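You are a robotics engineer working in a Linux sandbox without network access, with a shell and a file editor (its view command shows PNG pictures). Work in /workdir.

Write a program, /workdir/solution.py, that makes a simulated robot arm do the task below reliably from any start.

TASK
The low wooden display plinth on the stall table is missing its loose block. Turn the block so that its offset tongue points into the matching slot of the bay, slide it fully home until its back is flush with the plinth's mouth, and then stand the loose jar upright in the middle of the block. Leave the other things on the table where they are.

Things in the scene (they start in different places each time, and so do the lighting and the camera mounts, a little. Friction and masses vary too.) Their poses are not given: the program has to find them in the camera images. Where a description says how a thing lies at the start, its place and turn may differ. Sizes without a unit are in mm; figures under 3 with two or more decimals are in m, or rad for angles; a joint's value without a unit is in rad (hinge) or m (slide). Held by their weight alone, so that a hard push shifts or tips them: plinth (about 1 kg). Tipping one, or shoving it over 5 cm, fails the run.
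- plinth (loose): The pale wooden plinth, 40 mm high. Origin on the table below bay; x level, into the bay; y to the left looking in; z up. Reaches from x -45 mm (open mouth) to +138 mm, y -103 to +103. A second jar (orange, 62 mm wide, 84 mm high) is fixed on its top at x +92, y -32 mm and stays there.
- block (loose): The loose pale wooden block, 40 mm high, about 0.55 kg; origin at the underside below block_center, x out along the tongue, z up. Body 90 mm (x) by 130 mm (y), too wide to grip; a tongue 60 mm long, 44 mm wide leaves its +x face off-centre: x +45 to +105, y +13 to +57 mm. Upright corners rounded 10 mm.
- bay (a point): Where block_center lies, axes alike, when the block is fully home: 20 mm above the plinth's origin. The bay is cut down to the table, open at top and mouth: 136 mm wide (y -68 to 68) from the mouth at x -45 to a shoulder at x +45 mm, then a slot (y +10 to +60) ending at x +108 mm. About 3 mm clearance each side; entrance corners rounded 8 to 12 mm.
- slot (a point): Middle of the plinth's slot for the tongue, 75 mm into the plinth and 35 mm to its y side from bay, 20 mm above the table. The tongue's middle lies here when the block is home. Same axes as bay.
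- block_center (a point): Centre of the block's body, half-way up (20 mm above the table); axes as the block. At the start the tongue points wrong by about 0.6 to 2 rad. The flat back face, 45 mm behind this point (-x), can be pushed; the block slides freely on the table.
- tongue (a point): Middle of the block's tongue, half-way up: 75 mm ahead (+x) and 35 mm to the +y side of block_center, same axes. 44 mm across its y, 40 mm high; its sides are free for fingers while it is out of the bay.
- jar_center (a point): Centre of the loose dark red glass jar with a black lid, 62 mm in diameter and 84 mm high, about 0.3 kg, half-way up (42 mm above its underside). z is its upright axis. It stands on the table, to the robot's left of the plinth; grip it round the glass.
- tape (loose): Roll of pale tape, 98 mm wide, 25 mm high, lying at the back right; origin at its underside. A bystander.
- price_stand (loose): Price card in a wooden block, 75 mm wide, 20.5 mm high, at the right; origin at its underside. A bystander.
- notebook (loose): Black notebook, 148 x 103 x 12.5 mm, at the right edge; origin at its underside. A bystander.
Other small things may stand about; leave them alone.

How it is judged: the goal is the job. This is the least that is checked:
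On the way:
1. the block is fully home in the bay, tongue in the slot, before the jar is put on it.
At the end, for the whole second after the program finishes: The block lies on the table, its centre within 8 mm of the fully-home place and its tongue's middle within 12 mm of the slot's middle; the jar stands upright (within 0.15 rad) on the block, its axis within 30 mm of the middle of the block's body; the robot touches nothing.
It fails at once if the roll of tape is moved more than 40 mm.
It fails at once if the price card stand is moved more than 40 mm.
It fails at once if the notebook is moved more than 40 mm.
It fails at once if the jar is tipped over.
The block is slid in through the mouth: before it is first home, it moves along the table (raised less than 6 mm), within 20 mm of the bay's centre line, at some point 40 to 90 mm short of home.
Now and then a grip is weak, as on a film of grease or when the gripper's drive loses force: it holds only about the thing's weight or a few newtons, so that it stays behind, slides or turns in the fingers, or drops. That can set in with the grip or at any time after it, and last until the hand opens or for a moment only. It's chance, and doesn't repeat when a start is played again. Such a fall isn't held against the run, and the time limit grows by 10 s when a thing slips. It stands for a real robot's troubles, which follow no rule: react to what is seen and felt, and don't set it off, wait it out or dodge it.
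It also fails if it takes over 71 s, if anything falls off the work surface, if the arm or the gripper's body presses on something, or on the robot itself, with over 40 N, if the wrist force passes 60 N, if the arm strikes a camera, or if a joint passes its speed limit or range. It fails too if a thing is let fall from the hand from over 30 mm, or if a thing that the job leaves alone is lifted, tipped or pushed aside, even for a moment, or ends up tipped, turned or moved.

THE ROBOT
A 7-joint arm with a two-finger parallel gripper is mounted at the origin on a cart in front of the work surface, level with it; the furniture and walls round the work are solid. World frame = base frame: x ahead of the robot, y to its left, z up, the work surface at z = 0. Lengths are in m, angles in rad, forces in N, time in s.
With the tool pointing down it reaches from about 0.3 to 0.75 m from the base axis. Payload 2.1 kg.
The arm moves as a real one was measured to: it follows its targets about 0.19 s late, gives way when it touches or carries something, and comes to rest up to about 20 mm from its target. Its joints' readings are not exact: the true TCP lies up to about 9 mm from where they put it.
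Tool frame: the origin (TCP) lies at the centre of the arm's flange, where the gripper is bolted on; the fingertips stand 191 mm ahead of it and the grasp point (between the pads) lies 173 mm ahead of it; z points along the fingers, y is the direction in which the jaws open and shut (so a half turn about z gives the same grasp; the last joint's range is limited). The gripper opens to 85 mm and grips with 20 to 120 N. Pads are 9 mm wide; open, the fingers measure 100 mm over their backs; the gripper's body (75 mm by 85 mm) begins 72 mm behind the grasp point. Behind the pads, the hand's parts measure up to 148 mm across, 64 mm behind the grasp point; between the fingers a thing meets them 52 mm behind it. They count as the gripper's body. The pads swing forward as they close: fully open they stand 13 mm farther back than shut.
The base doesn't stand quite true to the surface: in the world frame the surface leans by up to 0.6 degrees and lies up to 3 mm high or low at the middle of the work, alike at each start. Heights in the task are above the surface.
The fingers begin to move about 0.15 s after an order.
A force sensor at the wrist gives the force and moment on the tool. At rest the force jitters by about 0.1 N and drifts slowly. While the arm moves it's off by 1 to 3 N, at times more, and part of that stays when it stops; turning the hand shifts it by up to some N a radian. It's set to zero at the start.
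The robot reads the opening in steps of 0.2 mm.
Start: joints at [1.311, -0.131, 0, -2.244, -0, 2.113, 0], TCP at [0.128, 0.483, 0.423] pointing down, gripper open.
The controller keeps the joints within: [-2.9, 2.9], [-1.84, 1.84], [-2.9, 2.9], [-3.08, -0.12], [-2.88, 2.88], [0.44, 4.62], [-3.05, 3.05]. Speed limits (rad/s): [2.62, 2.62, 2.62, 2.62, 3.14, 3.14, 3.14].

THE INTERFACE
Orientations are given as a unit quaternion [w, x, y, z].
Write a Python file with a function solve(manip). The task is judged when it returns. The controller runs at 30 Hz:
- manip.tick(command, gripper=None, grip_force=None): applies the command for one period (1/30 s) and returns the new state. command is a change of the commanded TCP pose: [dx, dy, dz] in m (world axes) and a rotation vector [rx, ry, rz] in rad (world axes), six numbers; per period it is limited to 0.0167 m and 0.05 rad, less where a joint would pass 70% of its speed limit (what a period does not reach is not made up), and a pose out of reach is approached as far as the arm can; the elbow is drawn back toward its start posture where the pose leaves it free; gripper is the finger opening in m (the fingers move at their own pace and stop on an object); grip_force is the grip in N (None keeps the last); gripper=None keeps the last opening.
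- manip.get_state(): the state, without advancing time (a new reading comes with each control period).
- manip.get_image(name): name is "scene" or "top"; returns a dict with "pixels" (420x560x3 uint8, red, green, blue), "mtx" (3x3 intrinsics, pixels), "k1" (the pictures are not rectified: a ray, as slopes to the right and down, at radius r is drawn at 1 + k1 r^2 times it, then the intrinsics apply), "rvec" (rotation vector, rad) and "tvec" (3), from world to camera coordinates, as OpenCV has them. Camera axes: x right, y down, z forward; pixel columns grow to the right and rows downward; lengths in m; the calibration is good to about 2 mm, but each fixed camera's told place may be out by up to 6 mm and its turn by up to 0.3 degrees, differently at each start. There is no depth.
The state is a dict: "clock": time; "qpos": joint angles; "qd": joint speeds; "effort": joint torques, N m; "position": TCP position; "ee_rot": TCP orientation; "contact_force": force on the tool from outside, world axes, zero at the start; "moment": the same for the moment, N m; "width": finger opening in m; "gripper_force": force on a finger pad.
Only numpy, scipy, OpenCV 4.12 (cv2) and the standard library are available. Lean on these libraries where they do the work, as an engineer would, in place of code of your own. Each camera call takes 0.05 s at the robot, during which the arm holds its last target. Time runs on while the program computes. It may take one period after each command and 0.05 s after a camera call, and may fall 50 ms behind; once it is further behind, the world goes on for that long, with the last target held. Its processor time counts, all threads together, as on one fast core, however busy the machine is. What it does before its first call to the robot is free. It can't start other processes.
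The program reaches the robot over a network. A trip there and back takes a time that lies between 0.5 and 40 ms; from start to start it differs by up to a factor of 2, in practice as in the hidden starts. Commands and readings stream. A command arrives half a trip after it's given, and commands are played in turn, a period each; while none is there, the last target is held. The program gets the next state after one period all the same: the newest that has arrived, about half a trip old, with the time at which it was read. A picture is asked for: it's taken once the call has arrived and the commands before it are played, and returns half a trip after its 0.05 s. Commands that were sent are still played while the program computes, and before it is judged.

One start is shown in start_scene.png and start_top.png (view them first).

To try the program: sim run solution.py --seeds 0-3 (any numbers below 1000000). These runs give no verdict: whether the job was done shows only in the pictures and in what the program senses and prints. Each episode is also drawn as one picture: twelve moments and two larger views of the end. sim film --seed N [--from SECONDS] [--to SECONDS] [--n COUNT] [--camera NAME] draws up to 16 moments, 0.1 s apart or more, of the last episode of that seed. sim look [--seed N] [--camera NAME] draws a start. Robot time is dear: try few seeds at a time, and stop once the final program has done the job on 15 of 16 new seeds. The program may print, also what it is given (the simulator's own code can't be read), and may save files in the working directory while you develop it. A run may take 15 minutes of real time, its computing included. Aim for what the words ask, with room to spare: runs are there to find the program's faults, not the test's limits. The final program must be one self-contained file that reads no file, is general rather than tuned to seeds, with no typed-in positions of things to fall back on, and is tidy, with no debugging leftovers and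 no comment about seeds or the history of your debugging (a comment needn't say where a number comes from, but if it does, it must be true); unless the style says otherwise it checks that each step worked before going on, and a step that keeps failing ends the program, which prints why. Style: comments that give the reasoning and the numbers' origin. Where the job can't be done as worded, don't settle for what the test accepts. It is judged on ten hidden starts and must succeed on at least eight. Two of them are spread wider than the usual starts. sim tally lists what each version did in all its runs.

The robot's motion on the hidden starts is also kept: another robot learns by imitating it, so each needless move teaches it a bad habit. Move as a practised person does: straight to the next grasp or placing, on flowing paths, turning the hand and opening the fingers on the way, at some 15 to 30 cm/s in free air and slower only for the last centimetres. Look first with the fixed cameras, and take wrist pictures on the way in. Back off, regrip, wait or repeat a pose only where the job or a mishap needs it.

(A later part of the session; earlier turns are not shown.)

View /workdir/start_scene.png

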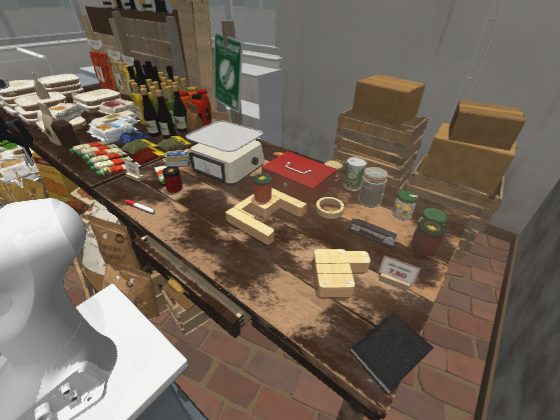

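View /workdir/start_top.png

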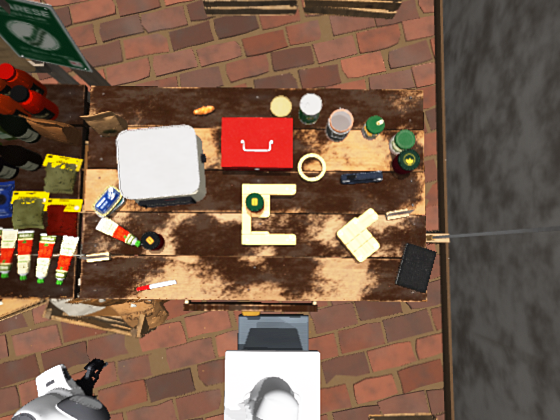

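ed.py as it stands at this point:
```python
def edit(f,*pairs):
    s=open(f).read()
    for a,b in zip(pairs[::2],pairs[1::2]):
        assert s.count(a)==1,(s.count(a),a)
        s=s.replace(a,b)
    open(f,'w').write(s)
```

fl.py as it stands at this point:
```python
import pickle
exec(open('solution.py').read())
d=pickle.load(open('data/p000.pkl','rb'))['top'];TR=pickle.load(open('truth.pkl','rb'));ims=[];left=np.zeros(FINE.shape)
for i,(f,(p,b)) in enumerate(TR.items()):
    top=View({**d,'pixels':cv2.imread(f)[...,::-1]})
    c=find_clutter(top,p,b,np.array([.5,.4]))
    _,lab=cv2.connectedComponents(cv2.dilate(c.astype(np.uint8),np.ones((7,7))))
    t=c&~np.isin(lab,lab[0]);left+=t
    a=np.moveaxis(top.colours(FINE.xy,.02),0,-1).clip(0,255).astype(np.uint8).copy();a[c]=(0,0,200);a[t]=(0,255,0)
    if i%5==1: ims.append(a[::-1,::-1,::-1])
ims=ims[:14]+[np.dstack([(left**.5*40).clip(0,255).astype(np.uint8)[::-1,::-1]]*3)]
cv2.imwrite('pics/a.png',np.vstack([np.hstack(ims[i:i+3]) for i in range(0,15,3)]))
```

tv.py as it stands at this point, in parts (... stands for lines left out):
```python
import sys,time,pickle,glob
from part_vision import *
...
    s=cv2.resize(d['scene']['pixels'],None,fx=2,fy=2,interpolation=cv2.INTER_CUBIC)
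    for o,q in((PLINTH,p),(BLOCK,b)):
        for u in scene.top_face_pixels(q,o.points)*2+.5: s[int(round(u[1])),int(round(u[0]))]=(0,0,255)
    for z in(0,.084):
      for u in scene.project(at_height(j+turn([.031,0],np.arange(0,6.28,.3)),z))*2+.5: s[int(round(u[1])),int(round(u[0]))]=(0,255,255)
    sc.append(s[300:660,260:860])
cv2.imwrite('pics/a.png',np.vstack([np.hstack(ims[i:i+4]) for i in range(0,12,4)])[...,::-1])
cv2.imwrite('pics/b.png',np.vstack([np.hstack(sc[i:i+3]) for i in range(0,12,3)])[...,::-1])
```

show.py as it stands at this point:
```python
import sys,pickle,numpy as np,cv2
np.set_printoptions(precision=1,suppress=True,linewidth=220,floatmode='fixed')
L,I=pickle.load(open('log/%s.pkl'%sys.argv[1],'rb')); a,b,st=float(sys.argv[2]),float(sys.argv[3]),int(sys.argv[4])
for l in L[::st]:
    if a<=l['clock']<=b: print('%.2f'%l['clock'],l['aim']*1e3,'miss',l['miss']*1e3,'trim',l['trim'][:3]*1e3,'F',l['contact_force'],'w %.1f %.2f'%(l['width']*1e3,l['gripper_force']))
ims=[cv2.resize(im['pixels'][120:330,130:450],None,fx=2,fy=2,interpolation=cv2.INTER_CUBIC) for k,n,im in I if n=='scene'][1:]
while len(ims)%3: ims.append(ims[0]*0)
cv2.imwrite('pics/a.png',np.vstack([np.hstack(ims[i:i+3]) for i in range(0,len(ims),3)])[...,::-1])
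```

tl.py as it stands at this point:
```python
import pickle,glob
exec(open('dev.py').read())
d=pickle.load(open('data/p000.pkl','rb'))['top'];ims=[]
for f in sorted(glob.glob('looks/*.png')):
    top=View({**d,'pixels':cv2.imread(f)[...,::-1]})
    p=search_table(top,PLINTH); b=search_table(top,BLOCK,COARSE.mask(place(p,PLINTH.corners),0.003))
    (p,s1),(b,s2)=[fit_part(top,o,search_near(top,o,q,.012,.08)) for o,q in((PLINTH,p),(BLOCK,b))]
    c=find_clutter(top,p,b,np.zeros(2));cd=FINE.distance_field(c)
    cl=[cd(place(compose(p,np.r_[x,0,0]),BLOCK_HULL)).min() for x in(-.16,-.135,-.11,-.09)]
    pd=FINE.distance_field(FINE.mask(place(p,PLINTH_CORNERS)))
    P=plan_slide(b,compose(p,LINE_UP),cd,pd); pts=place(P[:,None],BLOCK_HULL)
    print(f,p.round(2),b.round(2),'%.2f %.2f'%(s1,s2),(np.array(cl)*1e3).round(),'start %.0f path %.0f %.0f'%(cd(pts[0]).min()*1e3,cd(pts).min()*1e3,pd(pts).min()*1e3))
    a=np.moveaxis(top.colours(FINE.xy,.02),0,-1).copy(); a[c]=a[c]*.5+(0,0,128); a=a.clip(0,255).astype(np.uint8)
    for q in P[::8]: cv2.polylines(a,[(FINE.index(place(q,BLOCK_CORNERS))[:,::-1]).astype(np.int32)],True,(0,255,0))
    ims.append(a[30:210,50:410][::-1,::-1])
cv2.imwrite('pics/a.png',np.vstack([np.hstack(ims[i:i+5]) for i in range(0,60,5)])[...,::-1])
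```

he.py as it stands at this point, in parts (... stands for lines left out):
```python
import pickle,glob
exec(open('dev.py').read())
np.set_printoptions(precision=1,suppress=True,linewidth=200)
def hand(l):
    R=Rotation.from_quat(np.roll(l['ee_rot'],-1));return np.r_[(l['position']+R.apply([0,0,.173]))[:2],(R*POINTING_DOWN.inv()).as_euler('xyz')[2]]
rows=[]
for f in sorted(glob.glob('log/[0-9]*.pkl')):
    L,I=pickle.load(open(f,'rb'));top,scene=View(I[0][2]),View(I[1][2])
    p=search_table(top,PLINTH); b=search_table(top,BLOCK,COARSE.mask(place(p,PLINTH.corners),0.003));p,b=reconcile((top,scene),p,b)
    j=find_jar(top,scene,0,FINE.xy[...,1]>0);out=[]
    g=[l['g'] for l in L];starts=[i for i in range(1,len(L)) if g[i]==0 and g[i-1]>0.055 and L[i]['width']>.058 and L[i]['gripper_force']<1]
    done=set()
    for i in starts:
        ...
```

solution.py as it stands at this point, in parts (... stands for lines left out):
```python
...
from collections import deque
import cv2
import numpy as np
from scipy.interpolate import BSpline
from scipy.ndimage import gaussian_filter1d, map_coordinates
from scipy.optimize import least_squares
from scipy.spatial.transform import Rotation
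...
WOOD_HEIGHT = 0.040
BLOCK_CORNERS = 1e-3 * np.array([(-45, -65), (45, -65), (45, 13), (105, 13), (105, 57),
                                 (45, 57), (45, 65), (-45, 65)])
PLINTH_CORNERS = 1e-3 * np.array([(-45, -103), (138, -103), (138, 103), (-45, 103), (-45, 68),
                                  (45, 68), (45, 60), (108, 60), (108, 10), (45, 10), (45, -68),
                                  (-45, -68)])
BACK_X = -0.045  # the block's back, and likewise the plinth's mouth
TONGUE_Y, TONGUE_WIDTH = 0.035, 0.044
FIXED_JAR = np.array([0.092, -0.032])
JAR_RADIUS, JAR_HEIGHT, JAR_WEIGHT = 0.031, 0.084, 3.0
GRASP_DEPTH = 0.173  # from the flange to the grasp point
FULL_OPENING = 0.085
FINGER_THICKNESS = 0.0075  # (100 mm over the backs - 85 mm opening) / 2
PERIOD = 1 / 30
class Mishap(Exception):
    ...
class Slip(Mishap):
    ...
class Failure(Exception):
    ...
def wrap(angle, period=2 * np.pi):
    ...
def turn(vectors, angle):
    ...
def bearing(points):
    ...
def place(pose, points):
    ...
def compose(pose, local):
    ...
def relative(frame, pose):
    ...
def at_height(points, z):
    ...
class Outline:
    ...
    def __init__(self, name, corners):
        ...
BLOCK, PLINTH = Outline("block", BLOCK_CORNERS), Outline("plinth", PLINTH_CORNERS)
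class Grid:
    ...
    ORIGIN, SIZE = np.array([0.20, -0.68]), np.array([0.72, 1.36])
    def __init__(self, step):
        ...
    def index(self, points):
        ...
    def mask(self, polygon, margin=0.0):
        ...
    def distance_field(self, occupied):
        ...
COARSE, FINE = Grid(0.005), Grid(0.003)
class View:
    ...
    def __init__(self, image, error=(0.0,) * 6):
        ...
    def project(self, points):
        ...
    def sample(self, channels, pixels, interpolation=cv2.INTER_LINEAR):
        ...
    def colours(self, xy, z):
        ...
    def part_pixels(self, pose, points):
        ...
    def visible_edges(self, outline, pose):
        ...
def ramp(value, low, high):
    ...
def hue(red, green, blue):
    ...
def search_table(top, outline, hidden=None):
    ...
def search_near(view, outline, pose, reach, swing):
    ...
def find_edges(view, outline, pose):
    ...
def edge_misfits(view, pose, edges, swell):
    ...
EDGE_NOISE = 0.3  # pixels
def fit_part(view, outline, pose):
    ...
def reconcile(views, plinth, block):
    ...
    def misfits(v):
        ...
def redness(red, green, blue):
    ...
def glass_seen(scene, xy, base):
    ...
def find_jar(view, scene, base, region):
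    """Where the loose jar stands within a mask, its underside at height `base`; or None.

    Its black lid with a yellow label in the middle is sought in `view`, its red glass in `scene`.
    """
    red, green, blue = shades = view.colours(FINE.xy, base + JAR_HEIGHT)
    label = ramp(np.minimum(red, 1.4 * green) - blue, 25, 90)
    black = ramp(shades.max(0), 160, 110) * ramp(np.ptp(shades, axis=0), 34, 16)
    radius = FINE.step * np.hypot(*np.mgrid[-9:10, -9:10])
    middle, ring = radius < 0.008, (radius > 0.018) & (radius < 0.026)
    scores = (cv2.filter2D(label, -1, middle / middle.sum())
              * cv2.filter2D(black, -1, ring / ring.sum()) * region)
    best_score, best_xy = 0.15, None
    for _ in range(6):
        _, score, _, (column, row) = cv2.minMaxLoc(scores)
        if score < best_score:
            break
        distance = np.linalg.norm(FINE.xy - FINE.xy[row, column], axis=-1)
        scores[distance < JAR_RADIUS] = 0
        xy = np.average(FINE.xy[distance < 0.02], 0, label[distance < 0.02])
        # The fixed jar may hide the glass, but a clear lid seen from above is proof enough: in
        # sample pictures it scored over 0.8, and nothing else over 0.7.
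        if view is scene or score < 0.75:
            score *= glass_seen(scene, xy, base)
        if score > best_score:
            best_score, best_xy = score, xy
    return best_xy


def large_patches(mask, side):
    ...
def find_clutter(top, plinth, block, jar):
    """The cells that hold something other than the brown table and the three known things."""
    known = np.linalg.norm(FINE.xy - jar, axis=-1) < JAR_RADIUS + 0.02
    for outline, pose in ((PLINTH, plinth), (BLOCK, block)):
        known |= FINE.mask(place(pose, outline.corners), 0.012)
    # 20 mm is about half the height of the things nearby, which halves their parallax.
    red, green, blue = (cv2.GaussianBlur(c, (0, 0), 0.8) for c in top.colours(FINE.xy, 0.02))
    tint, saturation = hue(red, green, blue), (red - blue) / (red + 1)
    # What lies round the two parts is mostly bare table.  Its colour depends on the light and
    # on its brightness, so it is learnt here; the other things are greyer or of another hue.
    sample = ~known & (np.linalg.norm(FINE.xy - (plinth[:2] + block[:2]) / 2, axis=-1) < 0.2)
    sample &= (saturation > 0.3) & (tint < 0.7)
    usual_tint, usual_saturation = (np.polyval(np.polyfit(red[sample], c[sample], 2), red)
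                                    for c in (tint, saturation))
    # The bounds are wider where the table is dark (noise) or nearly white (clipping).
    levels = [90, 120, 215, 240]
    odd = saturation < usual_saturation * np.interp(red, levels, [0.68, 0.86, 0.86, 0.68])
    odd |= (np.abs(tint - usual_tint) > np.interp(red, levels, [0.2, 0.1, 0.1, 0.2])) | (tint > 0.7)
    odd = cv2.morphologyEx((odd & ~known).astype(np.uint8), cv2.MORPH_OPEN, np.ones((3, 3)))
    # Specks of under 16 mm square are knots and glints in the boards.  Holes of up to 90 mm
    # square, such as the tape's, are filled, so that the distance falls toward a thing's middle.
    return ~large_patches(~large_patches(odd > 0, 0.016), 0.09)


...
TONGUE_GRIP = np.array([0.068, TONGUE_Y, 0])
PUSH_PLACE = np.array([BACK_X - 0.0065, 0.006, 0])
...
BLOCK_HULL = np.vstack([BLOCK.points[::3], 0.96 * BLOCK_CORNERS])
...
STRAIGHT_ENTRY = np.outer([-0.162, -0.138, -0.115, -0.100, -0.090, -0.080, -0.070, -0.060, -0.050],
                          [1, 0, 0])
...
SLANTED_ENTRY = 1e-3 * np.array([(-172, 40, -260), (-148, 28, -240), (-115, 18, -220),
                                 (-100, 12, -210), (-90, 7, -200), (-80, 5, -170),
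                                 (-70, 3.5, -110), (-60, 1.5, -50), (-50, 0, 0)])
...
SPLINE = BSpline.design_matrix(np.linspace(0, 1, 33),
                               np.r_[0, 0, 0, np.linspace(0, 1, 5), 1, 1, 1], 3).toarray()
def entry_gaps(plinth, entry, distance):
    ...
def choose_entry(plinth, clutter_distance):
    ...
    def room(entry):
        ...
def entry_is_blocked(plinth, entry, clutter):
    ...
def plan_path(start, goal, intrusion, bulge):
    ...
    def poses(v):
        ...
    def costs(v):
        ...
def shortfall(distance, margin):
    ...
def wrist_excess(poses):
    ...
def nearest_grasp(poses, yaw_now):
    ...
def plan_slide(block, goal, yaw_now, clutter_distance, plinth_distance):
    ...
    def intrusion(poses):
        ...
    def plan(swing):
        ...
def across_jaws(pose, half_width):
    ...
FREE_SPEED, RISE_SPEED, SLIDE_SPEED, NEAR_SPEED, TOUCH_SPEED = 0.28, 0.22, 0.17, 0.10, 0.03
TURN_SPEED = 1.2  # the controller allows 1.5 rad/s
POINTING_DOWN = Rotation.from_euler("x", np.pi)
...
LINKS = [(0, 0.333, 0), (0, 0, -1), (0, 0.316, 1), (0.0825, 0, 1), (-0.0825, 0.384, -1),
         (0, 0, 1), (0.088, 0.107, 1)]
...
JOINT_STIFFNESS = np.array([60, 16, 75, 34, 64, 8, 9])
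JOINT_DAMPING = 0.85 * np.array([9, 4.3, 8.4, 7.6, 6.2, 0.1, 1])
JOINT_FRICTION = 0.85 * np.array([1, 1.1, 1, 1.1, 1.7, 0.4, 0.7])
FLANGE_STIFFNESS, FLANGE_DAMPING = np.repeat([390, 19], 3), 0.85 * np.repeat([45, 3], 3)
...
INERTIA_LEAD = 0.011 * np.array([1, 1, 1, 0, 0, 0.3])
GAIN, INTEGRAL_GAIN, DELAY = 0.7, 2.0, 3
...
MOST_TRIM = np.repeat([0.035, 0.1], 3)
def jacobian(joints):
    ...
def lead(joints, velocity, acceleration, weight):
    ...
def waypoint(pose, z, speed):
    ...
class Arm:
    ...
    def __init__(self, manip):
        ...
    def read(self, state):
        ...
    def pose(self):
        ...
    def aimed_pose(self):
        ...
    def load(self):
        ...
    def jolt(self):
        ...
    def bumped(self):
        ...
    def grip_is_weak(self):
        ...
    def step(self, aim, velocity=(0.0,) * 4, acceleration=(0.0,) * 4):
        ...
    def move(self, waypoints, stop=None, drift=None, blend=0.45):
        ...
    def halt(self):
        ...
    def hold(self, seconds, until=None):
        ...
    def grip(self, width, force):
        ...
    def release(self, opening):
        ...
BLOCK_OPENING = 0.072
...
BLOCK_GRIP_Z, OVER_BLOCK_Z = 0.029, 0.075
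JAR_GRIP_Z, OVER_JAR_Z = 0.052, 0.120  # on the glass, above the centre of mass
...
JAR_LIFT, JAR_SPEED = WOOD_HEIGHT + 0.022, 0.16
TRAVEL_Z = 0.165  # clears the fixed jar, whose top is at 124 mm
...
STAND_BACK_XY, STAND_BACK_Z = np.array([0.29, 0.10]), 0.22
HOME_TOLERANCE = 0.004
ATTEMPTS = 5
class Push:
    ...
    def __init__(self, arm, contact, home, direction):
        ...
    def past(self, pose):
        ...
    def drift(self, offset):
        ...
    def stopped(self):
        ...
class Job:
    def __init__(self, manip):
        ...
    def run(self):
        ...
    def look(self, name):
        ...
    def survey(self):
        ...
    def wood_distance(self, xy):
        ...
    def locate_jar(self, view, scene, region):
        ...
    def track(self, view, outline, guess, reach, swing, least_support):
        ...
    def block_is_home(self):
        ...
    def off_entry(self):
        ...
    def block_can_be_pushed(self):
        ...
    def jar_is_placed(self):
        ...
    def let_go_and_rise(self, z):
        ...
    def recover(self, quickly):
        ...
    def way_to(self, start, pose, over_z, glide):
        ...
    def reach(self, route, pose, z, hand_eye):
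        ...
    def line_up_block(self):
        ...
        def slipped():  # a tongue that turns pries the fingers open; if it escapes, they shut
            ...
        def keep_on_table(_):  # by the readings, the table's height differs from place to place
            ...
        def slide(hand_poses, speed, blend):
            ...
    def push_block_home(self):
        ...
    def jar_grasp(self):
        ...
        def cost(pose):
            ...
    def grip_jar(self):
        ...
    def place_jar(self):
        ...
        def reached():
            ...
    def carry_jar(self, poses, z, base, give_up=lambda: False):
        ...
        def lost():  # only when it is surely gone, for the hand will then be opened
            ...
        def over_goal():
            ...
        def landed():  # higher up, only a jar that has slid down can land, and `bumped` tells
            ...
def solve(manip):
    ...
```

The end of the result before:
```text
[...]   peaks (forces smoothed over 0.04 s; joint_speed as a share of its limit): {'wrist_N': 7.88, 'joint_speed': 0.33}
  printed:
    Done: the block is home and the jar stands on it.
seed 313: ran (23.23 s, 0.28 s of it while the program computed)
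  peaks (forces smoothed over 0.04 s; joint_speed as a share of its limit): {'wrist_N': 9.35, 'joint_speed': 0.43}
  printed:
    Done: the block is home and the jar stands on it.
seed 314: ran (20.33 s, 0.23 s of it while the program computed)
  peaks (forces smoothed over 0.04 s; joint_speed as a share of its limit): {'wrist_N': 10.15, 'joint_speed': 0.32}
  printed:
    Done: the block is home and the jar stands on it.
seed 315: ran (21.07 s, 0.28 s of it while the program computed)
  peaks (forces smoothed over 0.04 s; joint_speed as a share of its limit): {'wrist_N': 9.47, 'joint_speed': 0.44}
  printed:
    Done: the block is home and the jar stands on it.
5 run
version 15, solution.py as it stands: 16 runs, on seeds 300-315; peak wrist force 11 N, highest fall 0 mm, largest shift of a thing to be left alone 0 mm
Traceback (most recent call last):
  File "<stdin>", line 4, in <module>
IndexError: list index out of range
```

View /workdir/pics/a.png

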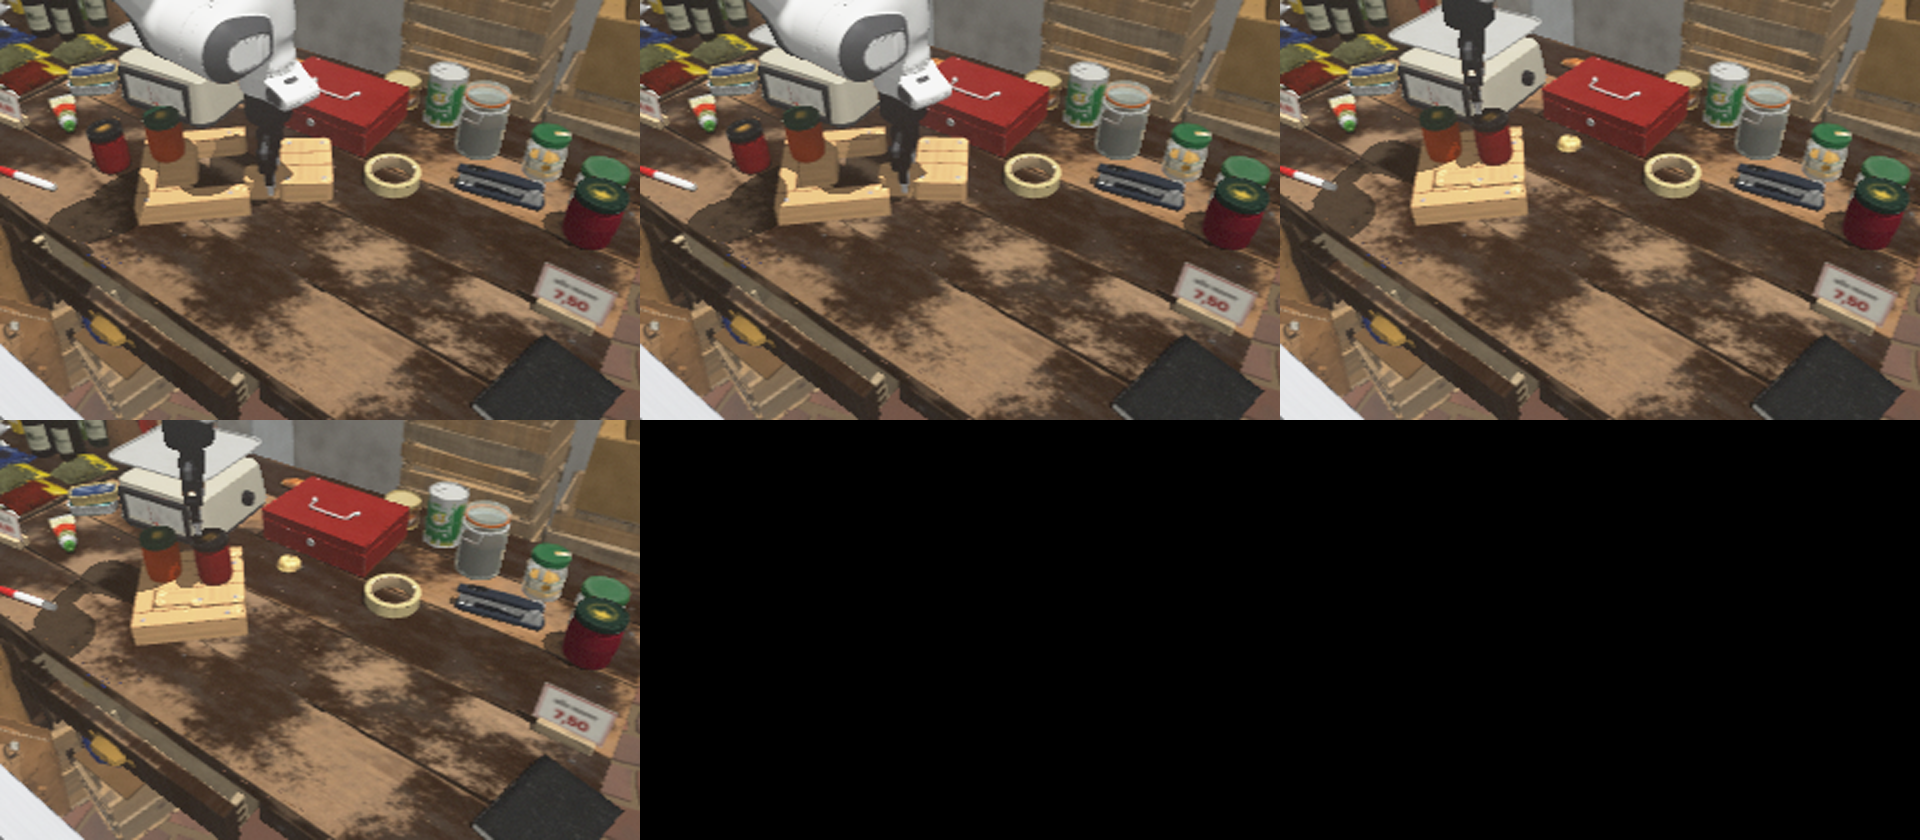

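```bash
cd /workdir && ls pics | grep -E '_3[01][0-9]\.png'; cp $(sim look --seed 311 --camera top | sed 's/picture: //') looks/311.png
python3 - <<'E'
import pickle,glob
exec(open('solution.py').read())
d=pickle.load(open('data/p000.pkl','rb'))['top']
top=View({**d,'pixels':cv2.imread('looks/311.png')[...,::-1]})
p=search_table(top,PLINTH); b=search_table(top,BLOCK,COARSE.mask(place(p,PLINTH.corners),0.003))
(p,s1),(b,s2)=[fit_part(top,o,search_near(top,o,q,.012,.08)) for o,q in((PLINTH,p),(BLOCK,b))]
c=find_clutter(top,p,b,np.array([.5,.4]));cd=FINE.distance_field(c);e=choose_entry(p,cd);print(p,b,s1,s2,e[0],(entry_gaps(p,e,cd)*1e3).round())
a0=np.moveaxis(top.colours(FINE.xy,.02),0,-1).clip(0,255).astype(np.uint8).copy();a=a0.copy();a[c]=a[c]*.5+(0,0,128)
for q in e[[0,4]]: cv2.polylines(a,[FINE.index(place(p,place(q,BLOCK_CORNERS)))[:,::-1].astype(np.int32)],True,(0,255,0))
cv2.imwrite('pics/b.png',cv2.resize(np.hstack([x[30:230,90:350][::-1,::-1] for x in (a0,a)]),None,fx=3,fy=3)[...,::-1])
T=[]
for s in range(300,316):
    f=glob.glob(f'pics/film_*_{s}.png')
    im=cv2.imread(f[-1])[830:1000,765:965] if f else np.zeros((170,200,3),np.uint8)
    im=cv2.resize(im,None,fx=2,fy=2,interpolation=cv2.INTER_CUBIC);cv2.putText(im,str(s),(5,22),0,.8,(0,255,255),2);T.append(im)
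cv2.imwrite('pics/a.png',np.vstack([np.hstack(T[i:i+4]) for i in range(0,16,4)]))
E
```

View /workdir/pics/a.png

View /workdir/pics/b.png

```text
film_65_300.png
film_65_301.png
film_65_302.png
film_65_303.png
film_65_304.png
film_65_305.png
film_70_306.png
film_70_307.png
film_70_308.png
film_70_309.png
film_70_310.png
film_75_312.png
film_75_313.png
film_75_314.png
film_75_315.png
[0.61614001 0.05094683 1.48422778] [ 0.60143724 -0.08513177 -2.12246211] 0.7028571428571428 1.0 [-0.162  0.    -0.   ] [-6.  1. 19.  6. -4. -9. -9. -8. -6.]
```

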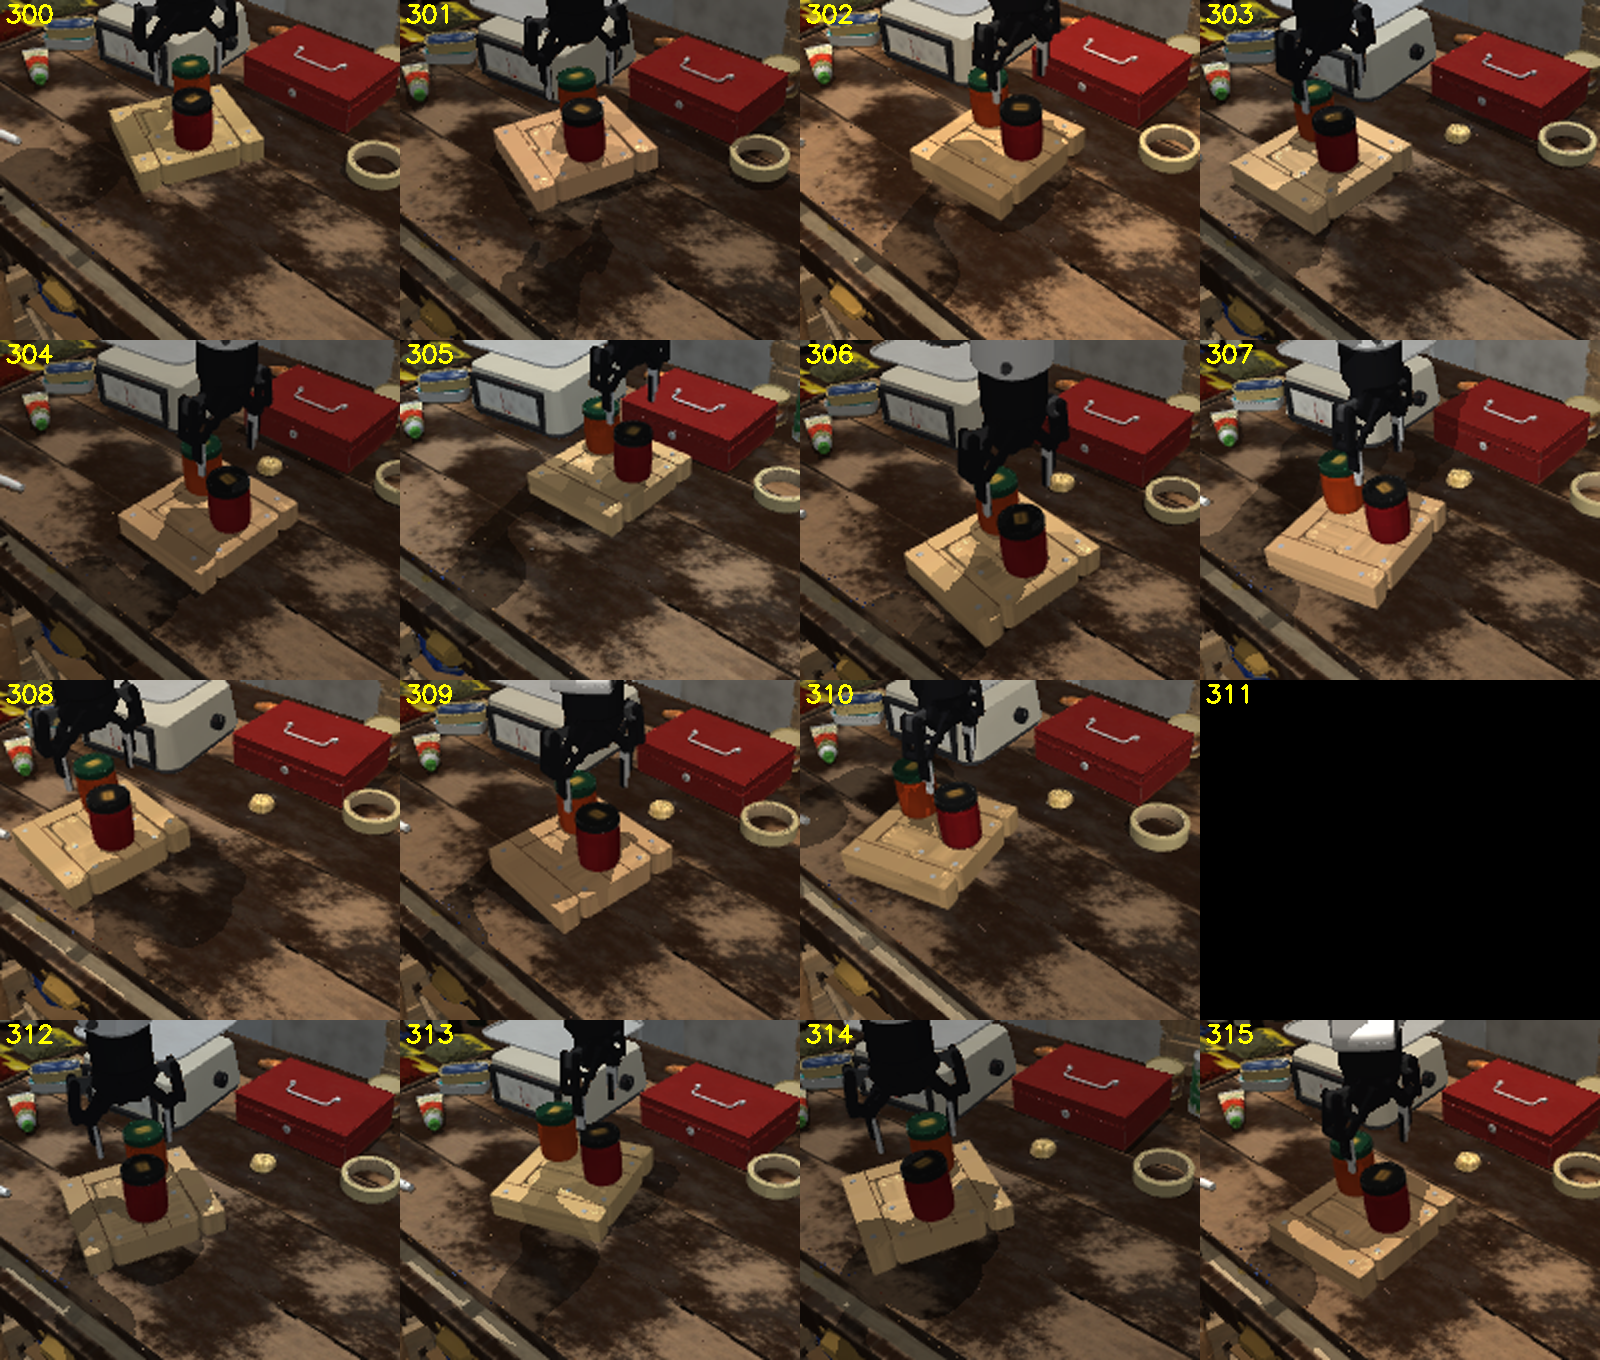

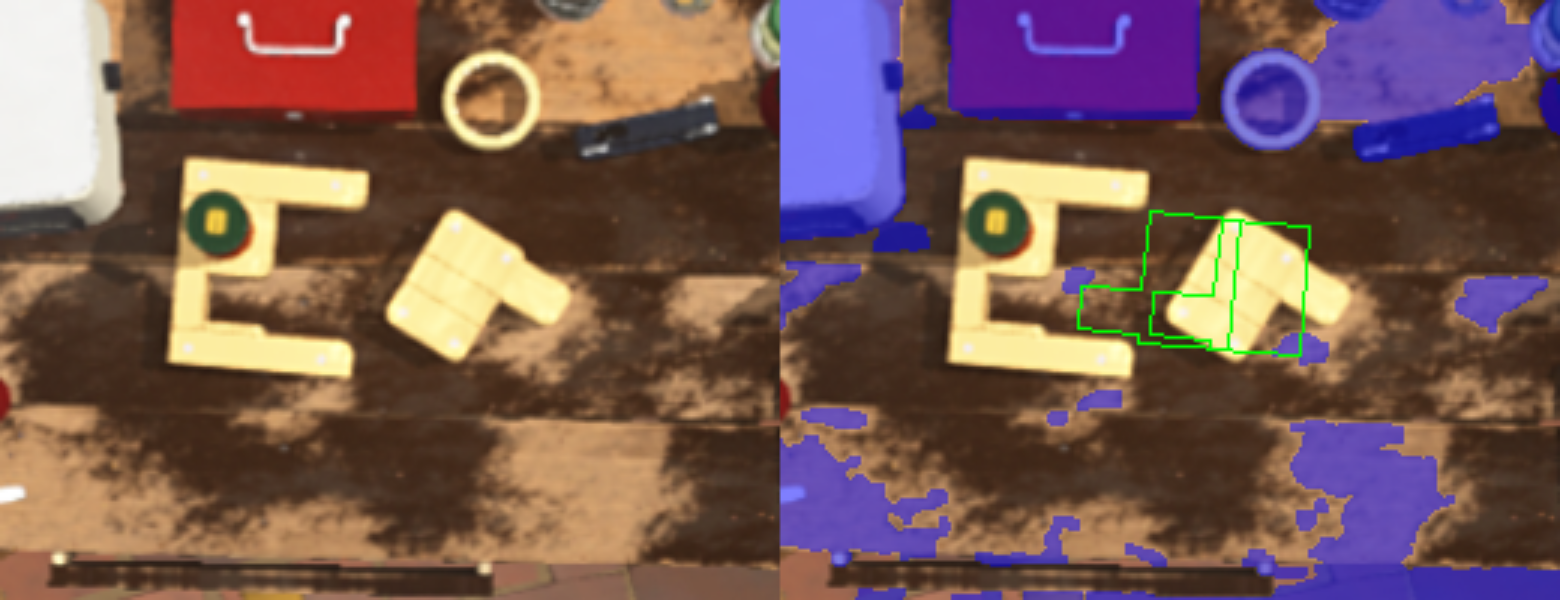

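```bash
cd /workdir && cp solution.py v15.py && time (for s in $(seq 300 315) $(seq 400 499); do cp $(sim look --seed $s --camera top | sed 's/picture: //') looks/$s.png; done); ls looks | wc -l
python3 - <<'E'
from ed import edit
edit('part_vision.py','''    sample &= (saturation > 0.3) & (tint < 0.7)
''','''    sample &= (saturation > 0.3) & (tint > 0.25) & (tint < 0.7)  # neither grey, red nor yellow
''')
E
cat part_vision.py part_rest.py > solution.py
cat > big.py <<'E'
import pickle,glob,numpy as np,cv2
from multiprocessing import Pool
import v15,solution as S
d=pickle.load(open('data/p000.pkl','rb'))['top']
def job(f):
    top=S.View({**d,'pixels':cv2.imread(f)[...,::-1]})
    p=S.search_table(top,S.PLINTH); b=S.search_table(top,S.BLOCK,S.COARSE.mask(S.place(p,S.PLINTH.corners),0.003))
    (p,s1),(b,s2)=[S.fit_part(top,o,S.search_near(top,o,q,.012,.08)) for o,q in((S.PLINTH,p),(S.BLOCK,b))]
    F=S.FINE;red, green, blue = shades = top.colours(F.xy, .084)
    label = S.ramp(np.minimum(red, 1.4 * green) - blue, 25, 90);black = S.ramp(shades.max(0), 160, 110) * S.ramp(np.ptp(shades, axis=0), 34, 16)
    radius = F.step * np.hypot(*np.mgrid[-9:10, -9:10]);middle, ring = radius < 0.008, (radius > 0.018) & (radius < 0.026)
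    sc = (cv2.filter2D(label, -1, middle / middle.sum())* cv2.filter2D(black, -1, ring / ring.sum()) * (F.xy[...,1]>p[1]-.2))
    _,js,_,(c,r)=cv2.minMaxLoc(sc);j=F.xy[r,c]
    c0=v15.find_clutter(top,p,b,j);c=S.find_clutter(top,p,b,j);cd=F.distance_field(c);e=S.choose_entry(p,cd)
    mid=(F.xy[...,0]>.37)&(F.xy[...,0]<.62)&(F.xy[...,1]>-.42)&(F.xy[...,1]<.25)
    h=S.plan_slide(b,S.compose(p,e[0]),1.311,cd,F.distance_field(F.mask(S.place(p,S.PLINTH_CORNERS))))
    P=np.array([S.compose(q,-S.TONGUE_GRIP) for q in h]);
    if abs(S.wrap(P[0,2]-b[2]))>1: P=np.array([S.compose(q+(0,0,np.pi),-S.TONGUE_GRIP) for q in h])
    a=np.moveaxis(top.colours(F.xy,.02),0,-1).clip(0,255).astype(np.uint8).copy();a[c]=a[c]*.5+(0,0,128)
    for q in list(P[::8])+[S.compose(p,e[4])]: cv2.polylines(a,[F.index(S.place(q,S.BLOCK_CORNERS))[:,::-1].astype(np.int32)],True,(0,255,0))
    a=a[30:230,60:390][::-1,::-1,::-1].copy();cv2.putText(a,f[6:9],(5,195),0,.7,(0,255,255),2)
    return dict(f=f[6:9],s1=s1,s2=s2,js=js,old=(c0&mid).sum(),new=(c&mid).sum(),gap=S.entry_gaps(p,e,cd).min()*1e3,slide=cd(S.place(P[:,None],S.BLOCK_HULL)).min()*1e3,blocked=S.entry_is_blocked(p,e,c),j7=abs(S.bearing(h)-h[:,2]).max(),im=a)
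R=Pool().map(job,sorted(glob.glob('looks/*.png')))
for k in ('s1','s2','js','gap','slide'): print(k,[(r['f'],round(float(r[k]),2)) for r in sorted(R,key=lambda r:r[k])[:14 if k in('gap','slide') else 5]])
for k in ('old','new','j7'): print(k,[(r['f'],round(float(r[k]),2)) for r in sorted(R,key=lambda r:-r[k])[:8]])
print('blocked',[r['f'] for r in R if r['blocked']],len(R))
sel=sorted(R,key=lambda r:min(r['gap'],r['slide']))[:15]+sorted(R,key=lambda r:-r['new'])[:4]+[r for r in R if r['f']=='311']
cv2.imwrite('pics/a.png',np.vstack([np.hstack([r['im'] for r in sel[i:i+5]]) for i in range(0,20,5)]))
E
python3 big.py
```

View /workdir/pics/a.png

```text
192
s1 [('201', 0.7), ('311', 0.7), ('489', 0.7), ('135', 0.71), ('443', 0.71)]
s2 [('111', 0.86), ('406', 0.9), ('449', 0.91), ('156', 0.92), ('110', 0.93)]
js [('479', 0.37), ('432', 0.42), ('449', 0.58), ('214', 0.73), ('475', 0.73)]
gap [('483', -42.15), ('155', -21.65), ('212', -16.5), ('442', -3.68), ('401', -3.02), ('443', -1.76), ('156', -0.11), ('495', 5.44), ('430', 8.61), ('424', 8.74), ('141', 9.03), ('414', 9.8), ('452', 12.54), ('112', 14.39)]
slide [('483', -43.13), ('155', -16.55), ('442', -3.68), ('401', -3.02), ('212', -1.07), ('495', 5.44), ('443', 7.79), ('430', 8.61), ('141', 9.03), ('414', 9.8), ('448', 14.06), ('407', 14.37), ('488', 14.57), ('447', 17.29)]
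old [('311', 2138.0), ('305', 1791.0), ('423', 1585.0), ('101', 1138.0), ('450', 1051.0), ('461', 1004.0), ('468', 897.0), ('415', 808.0)]
new [('305', 1253.0), ('101', 1138.0), ('450', 1051.0), ('461', 1004.0), ('423', 904.0), ('468', 897.0), ('415', 808.0), ('493', 787.0)]
j7 [('112', 2.71), ('157', 2.71), ('449', 2.7), ('133', 2.69), ('116', 2.69), ('403', 2.59), ('424', 2.54), ('435', 2.53)]
blocked ['155', '212', '483'] 192

real	7m27.555s
user	0m4.873s
sys	0m2.077s
```

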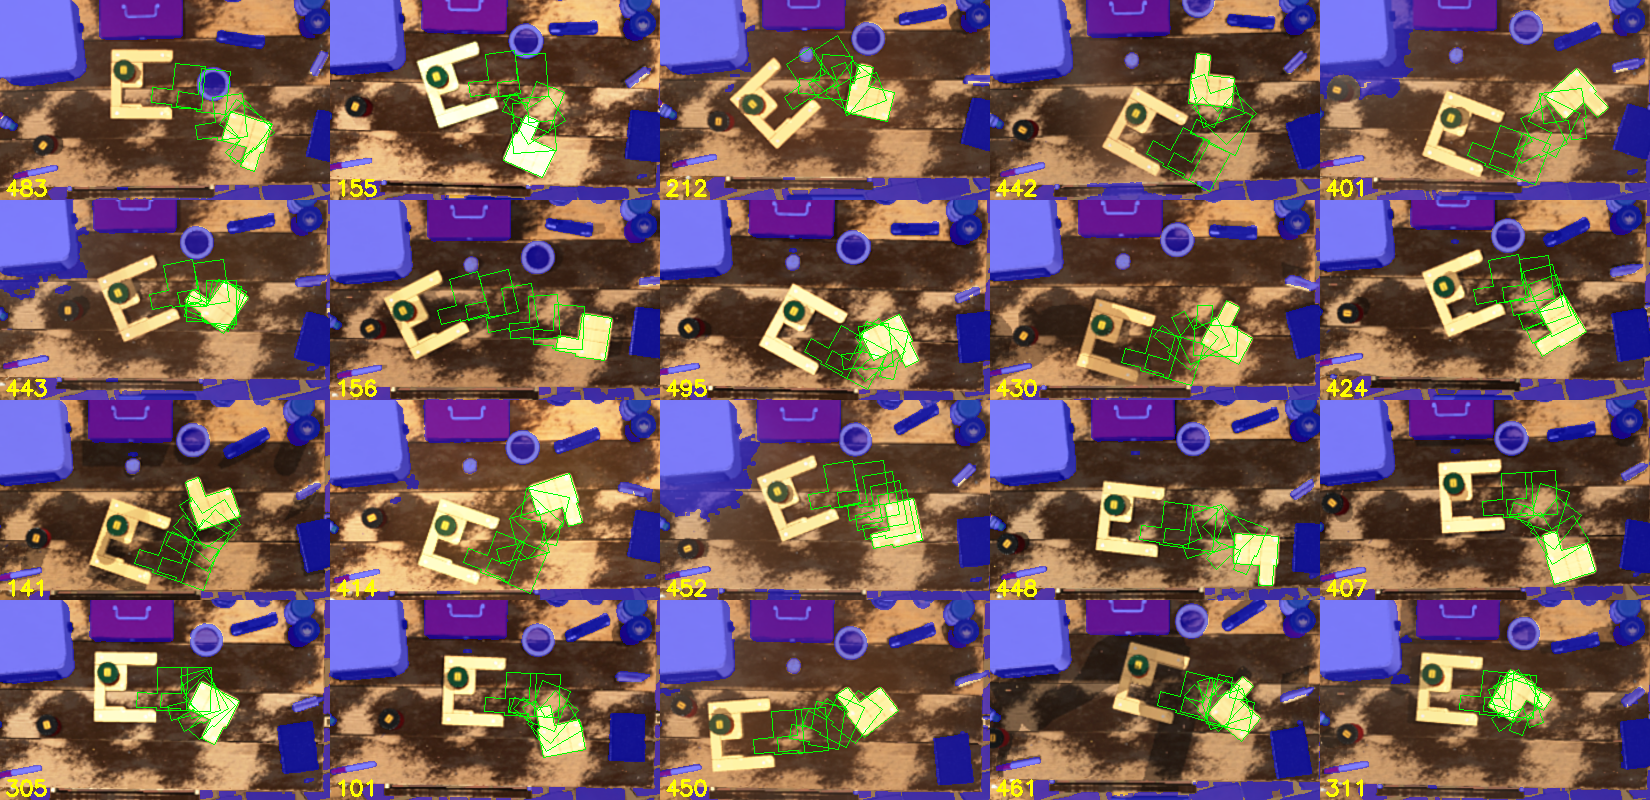

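```bash
cd /workdir && python3 - <<'E'
import pickle
exec(open('solution.py').read())
d=pickle.load(open('data/p000.pkl','rb'))['top'];rows=[]
np.set_printoptions(precision=2,suppress=True,linewidth=200)
for s in (479,432,449,214,475):
    top=View({**d,'pixels':cv2.imread(f'looks/{s}.png')[...,::-1]});p=search_table(top,PLINTH)
    red, green, blue = shades = top.colours(FINE.xy, JAR_HEIGHT)
    label = ramp(np.minimum(red, 1.4 * green) - blue, 25, 90)
    black = ramp(shades.max(0), 160, 110) * ramp(np.ptp(shades, axis=0), 34, 16)
    radius = FINE.step * np.hypot(*np.mgrid[-9:10, -9:10])
    middle, ring = radius < 0.008, (radius > 0.018) & (radius < 0.026)
    sc = (cv2.filter2D(label, -1, middle / middle.sum())* cv2.filter2D(black, -1, ring / ring.sum()) * (FINE.xy[...,1]>p[1]-.2))
    ims=[]
    for i in range(4):
        _,v,_,(c,r)=cv2.minMaxLoc(sc);sc[np.linalg.norm(FINE.xy-FINE.xy[r,c],axis=-1)<.031]=0
        print(s,round(v,2),FINE.xy[r,c],shades[:,r,c],shades[:,min(r+7,239),c])
        ims.append(np.moveaxis(top.colours(FINE.xy[r,c]+np.stack(np.mgrid[-100:100,-100:100],-1)*.0006,.084),0,-1))
    rows.append(np.vstack(ims))
cv2.imwrite('pics/a.png',np.hstack(rows).clip(0,255).astype(np.uint8)[...,::-1])
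E
```

View /workdir/pics/a.png

```text
479 0.37 [0.52 0.32] [229.26 173.76  74.02] [78.72 63.81 51.25]
479 0.3 [0.92 0.62] [96.74 73.94 48.46] [96.74 73.94 48.46]
479 0.3 [0.63 0.43] [181.54 129.4   82.23] [55.44 51.44 49.75]
479 0.26 [0.77 0.23] [199.7  147.61  97.88] [165.97 119.71  79.7 ]
432 0.42 [0.92 0.6 ] [170.42 126.25  81.48] [170.42 126.25  81.48]
432 0.39 [0.28 0.07] [224.15 165.93  69.41] [96.  70.5 54.5]
432 0.38 [0.48 0.28] [231.28 170.21  67.16] [67.84 51.   39.21]
432 0.28 [0.63 0.42] [182.08 123.93  78.94] [69.62 61.94 58.62]
449 0.58 [0.52 0.34] [247.56 195.28  71.91] [67.15 56.11 44.51]
449 0.38 [0.92 0.62] [159.98 118.48  76.13] [159.98 118.48  76.13]
449 0.27 [ 0.31 -0.06] [165.3  116.97  93.87] [83.79 56.39 38.51]
449 0.26 [0.64 0.42] [202.36 140.68  88.03] [74.58 67.   61.58]
214 0.73 [0.48 0.25] [229.84 168.09  65.49] [59.87 47.81 38.85]
214 0.4 [0.28 0.05] [209.27 153.15  60.89] [88.55 64.1  49.03]
214 0.3 [0.28 0.08] [208.05 153.95  60.69] [102.91  72.91  53.91]
214 0.28 [0.61 0.43] [180.31 126.31  81.44] [75.04 68.64 66.04]
475 0.73 [0.57 0.39] [229.84 174.18  81.06] [85.25 76.   66.25]
475 0.32 [0.53 0.27] [236.95 194.57  69.66] [62.82 79.88 53.1 ]
475 0.3 [0.28 0.1 ] [196.02 144.19  57.87] [74.94 52.38 39.  ]
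475 0.24 [0.29 0.06] [149.59 107.01  40.89] [107.33  75.45  50.45]
```

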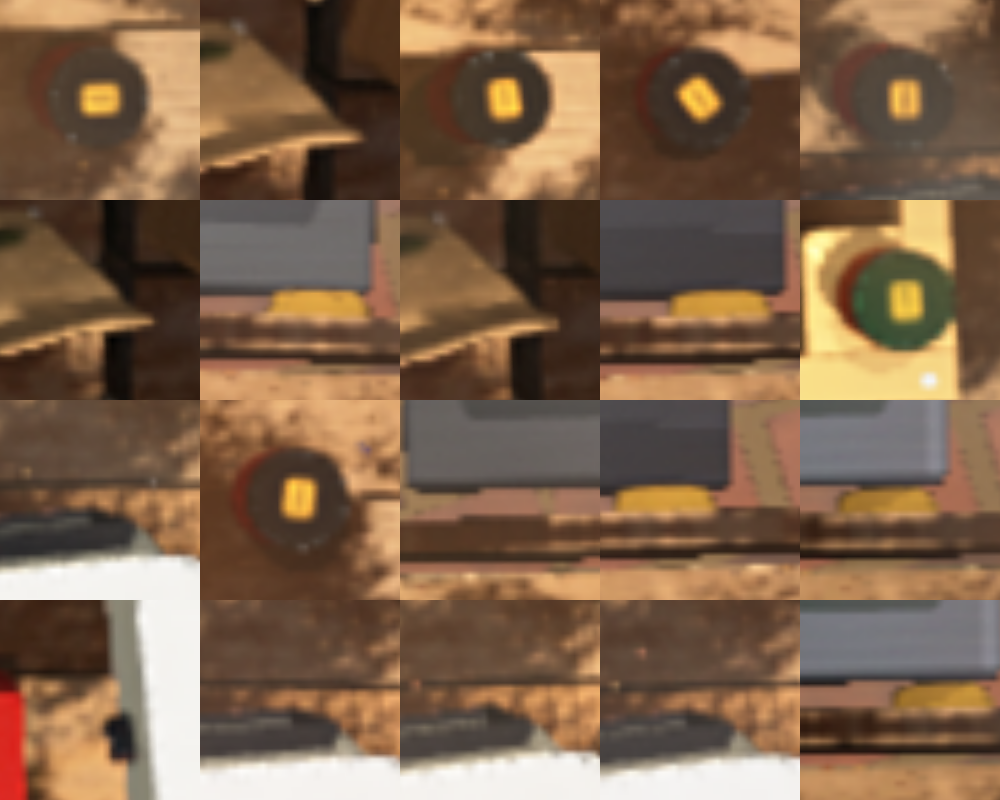

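```bash
cd /workdir && cat > lid.py <<'E'
import pickle,glob
from multiprocessing import Pool
from solution import *
d=pickle.load(open('data/p000.pkl','rb'))['top']
radius = FINE.step * np.hypot(*np.mgrid[-9:10, -9:10]);middle, ring = radius < 0.008, (radius > 0.018) & (radius < 0.026)
def job(f):
    top=View({**d,'pixels':cv2.imread(f)[...,::-1]});p=search_table(top,PLINTH)
    red, green, blue = shades = top.colours(FINE.xy, JAR_HEIGHT);ptp=np.ptp(shades,axis=0)
    reg=FINE.xy[...,1]>p[1]-.2;out={};true=None
    L0=ramp(np.minimum(red, 1.4 * green) - blue, 25, 90);dark=ramp(shades.max(0),160,110)
    ng=ramp(green-red,12,4)
    F=lambda x,k:cv2.filter2D(x,-1,k/k.sum())
    B0=dark*ramp(ptp,34,16);B1=dark*ramp(ptp,50,26)*ng
    L1=ramp(np.minimum(red, 1.4 * green) - blue, 50, 110)
    for n,sc in dict(b=F(L0,middle)*F(B1,ring)**2,old=F(L0,middle)*F(B0,ring),a=F(L0,middle)*F(B1,ring),c=F(L1,middle)*F(B1,ring),e=F(L1,middle)*F(B1,ring)**2).items():
        sc=sc*reg
        if true is None:
            m=sc*(FINE.xy[...,0]>.35)*(FINE.xy[...,0]<.7)*(FINE.xy[...,1]<.56);_,_,_,(c,r)=cv2.minMaxLoc(m);true=np.linalg.norm(FINE.xy-FINE.xy[r,c],axis=-1)<.031
        out[n]=sc[true].max(),sc[~true].max()
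    return out
fs=sorted(glob.glob('looks/*.png'));R=Pool().map(job,fs)
for n in R[0]:
    a=np.array([r[n] for r in R]);print(n,'true',np.sort(a[:,0])[:6].round(2),'false',np.sort(a[:,1])[::-1][:4].round(2),'ratio',np.sort(a[:,0]/a[:,1])[:4].round(2))
E
python3 lid.py
```

```text
b true [0.84 0.87 0.94 0.96 0.97 1.  ] false [0.52 0.5  0.5  0.49] ratio [1.94 1.99 2.02 2.03]
old true [0.37 0.38 0.58 0.73 0.73 0.74] false [0.67 0.62 0.56 0.56] ratio [0.92 1.24 1.5  1.51]
a true [0.92 0.94 0.96 0.97 0.99 1.  ] false [0.7  0.69 0.68 0.67] ratio [1.43 1.44 1.47 1.5 ]
c true [0.81 0.91 0.92 0.94 0.94 0.95] false [0.64 0.61 0.61 0.6 ] ratio [1.55 1.57 1.65 1.65]
e true [0.81 0.84 0.87 0.91 0.94 0.94] false [0.44 0.4  0.39 0.38] ratio [2.26 2.47 2.55 2.61]
```

```bash
cd /workdir && python3 - <<'E'
from ed import edit
edit('part_vision.py','''    black = ramp(shades.max(0), 160, 110) * ramp(np.ptp(shades, axis=0), 34, 16)
''','''    # Glare makes the lid grey or brownish, but never green like the fixed jar's.
    black = (ramp(shades.max(0), 160, 110) * ramp(np.ptp(shades, axis=0), 50, 26)
             * ramp(green - red, 12, 4))
''','''              * cv2.filter2D(black, -1, ring / ring.sum()) * region)''','''              * cv2.filter2D(black, -1, ring / ring.sum()) ** 2 * region)''','''nothing else over 0.7.''','''nothing else over 0.6.''')
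E
cat part_vision.py part_rest.py > solution.py; awk 'length>100' solution.py
cat > lid2.py <<'E'
import pickle,glob,numpy as np,v15,solution
from multiprocessing import Pool
def job(f):
    L,I=pickle.load(open(f,'rb'));o=[]
    for S in (v15,solution):
        top,scene=S.View(I[0][2]),S.View(I[1][2]);p=S.search_table(top,S.PLINTH);b=S.search_table(top,S.BLOCK,S.COARSE.mask(S.place(p,S.PLINTH_CORNERS),.003));p,b=S.reconcile((top,scene),p,b)
        J=S.Job.__new__(S.Job);J.plinth,J.block=p,b;reg=S.FINE.xy[...,1]>p[1]-.2
        ok=J.locate_jar(top,scene,reg);j=J.jar;r=[(ok,J.jar_base)]
        ok=J.locate_jar(scene,scene,np.linalg.norm(S.FINE.xy-j,axis=-1)<.06);r.append((ok,J.jar_base,round(np.linalg.norm(J.jar-j)*1e3)))
        J.block=p;last=S.View([im for k,n,im in I if n=='scene'][-1],scene.error)
        ok=J.locate_jar(last,last,np.linalg.norm(S.FINE.xy-p[:2],axis=-1)<.06);r.append((ok,J.jar_base,round(np.linalg.norm(J.jar-p[:2])*1e3)))
        lt=S.View([im for k,n,im in I if n=='top'][-1],top.error)
        ok=J.locate_jar(lt,last,reg);r.append((ok,J.jar_base,round(np.linalg.norm(J.jar-p[:2])*1e3)))
        o.append(' '.join('%d/%s'%(x[0],','.join(map(str,x[1:]))) for x in r))
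    return f,o
for f,o in Pool().map(job,sorted(glob.glob('log/[0-9]*.pkl'))): print(f,o[0],' | ',o[1])
E
python3 lid2.py
```

```text
log/04733.pkl 1/0.0 1/0.0,2 1/0.04,4 1/0.04,4  |  1/0.0 1/0.0,2 1/0.04,4 1/0.04,4
log/08653.pkl 1/0.0 1/0.0,1 1/0.04,3 0/0.04,3  |  1/0.0 1/0.0,1 1/0.04,3 0/0.04,3
log/10413.pkl 1/0.0 1/0.0,1 1/0.04,4 0/0.04,4  |  1/0.0 1/0.0,1 1/0.04,4 0/0.04,4
log/10859.pkl 1/0.0 1/0.0,3 1/0.04,5 0/0.04,5  |  1/0.0 1/0.0,3 1/0.04,5 0/0.04,5
log/22089.pkl 1/0.0 1/0.0,2 1/0.04,20 1/0.0,440  |  1/0.0 1/0.0,2 1/0.04,20 1/0.0,440
log/26782.pkl 1/0.0 1/0.0,3 0/0.0,484 0/0.0,484  |  1/0.0 1/0.0,3 0/0.0,484 0/0.0,484
log/27183.pkl 1/0.0 1/0.0,1 1/0.04,4 1/0.04,5  |  1/0.0 1/0.0,1 1/0.04,4 1/0.04,5
log/28578.pkl 1/0.0 1/0.0,1 1/0.04,17 1/0.04,17  |  1/0.0 1/0.0,1 1/0.04,17 1/0.04,17
log/30859.pkl 1/0.0 1/0.0,2 1/0.04,3 0/0.04,3  |  1/0.0 1/0.0,2 1/0.04,3 0/0.04,3
log/42184.pkl 1/0.0 1/0.0,2 1/0.04,4 1/0.04,2  |  1/0.0 1/0.0,2 1/0.04,4 1/0.04,2
log/48764.pkl 1/0.0 0/0.0,0 1/0.04,9 1/0.04,10  |  1/0.0 0/0.0,0 1/0.04,9 1/0.04,10
log/49401.pkl 1/0.0 1/0.0,1 1/0.04,17 0/0.04,17  |  1/0.0 1/0.0,1 1/0.04,17 0/0.04,17
log/51111.pkl 1/0.0 1/0.0,2 1/0.04,3 1/0.04,4  |  1/0.0 1/0.0,2 1/0.04,3 1/0.04,4
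log/52097.pkl 1/0.0 1/0.0,3 1/0.04,4 1/0.04,4  |  1/0.0 1/0.0,3 1/0.04,4 1/0.04,4
log/53677.pkl 1/0.0 1/0.0,3 1/0.04,2 1/0.04,1  |  1/0.0 1/0.0,3 1/0.04,2 1/0.04,1
log/64707.pkl 1/0.0 1/0.0,2 1/0.04,6 0/0.04,6  |  1/0.0 1/0.0,2 1/0.04,6 0/0.04,6
log/65017.pkl 1/0.0 1/0.0,2 1/0.04,12 1/0.04,11  |  1/0.0 1/0.0,2 1/0.04,12 1/0.04,11
log/65528.pkl 1/0.0 1/0.0,3 1/0.04,3 1/0.04,5  |  1/0.0 1/0.0,3 1/0.04,3 1/0.04,5
log/72598.pkl 1/0.0 1/0.0,1 1/0.04,3 0/0.04,3  |  1/0.0 1/0.0,1 1/0.04,3 0/0.04,3
log/76507.pkl 1/0.0 0/0.0,0 1/0.04,3 1/0.04,2  |  1/0.0 0/0.0,0 1/0.04,3 1/0.04,2
log/83923.pkl 1/0.0 1/0.0,2 1/0.04,3 1/0.0,208  |  1/0.0 1/0.0,2 1/0.04,3 1/0.0,208
log/86280.pkl 1/0.0 1/0.0,3 1/0.04,2 1/0.04,4  |  1/0.0 1/0.0,3 1/0.04,2 1/0.04,4
log/87279.pkl 1/0.0 1/0.0,1 1/0.04,4 0/0.04,4  |  1/0.0 1/0.0,1 1/0.04,4 0/0.04,4
log/90426.pkl 1/0.0 1/0.0,2 1/0.04,4 1/0.04,6  |  1/0.0 1/0.0,2 1/0.04,4 1/0.04,6
```

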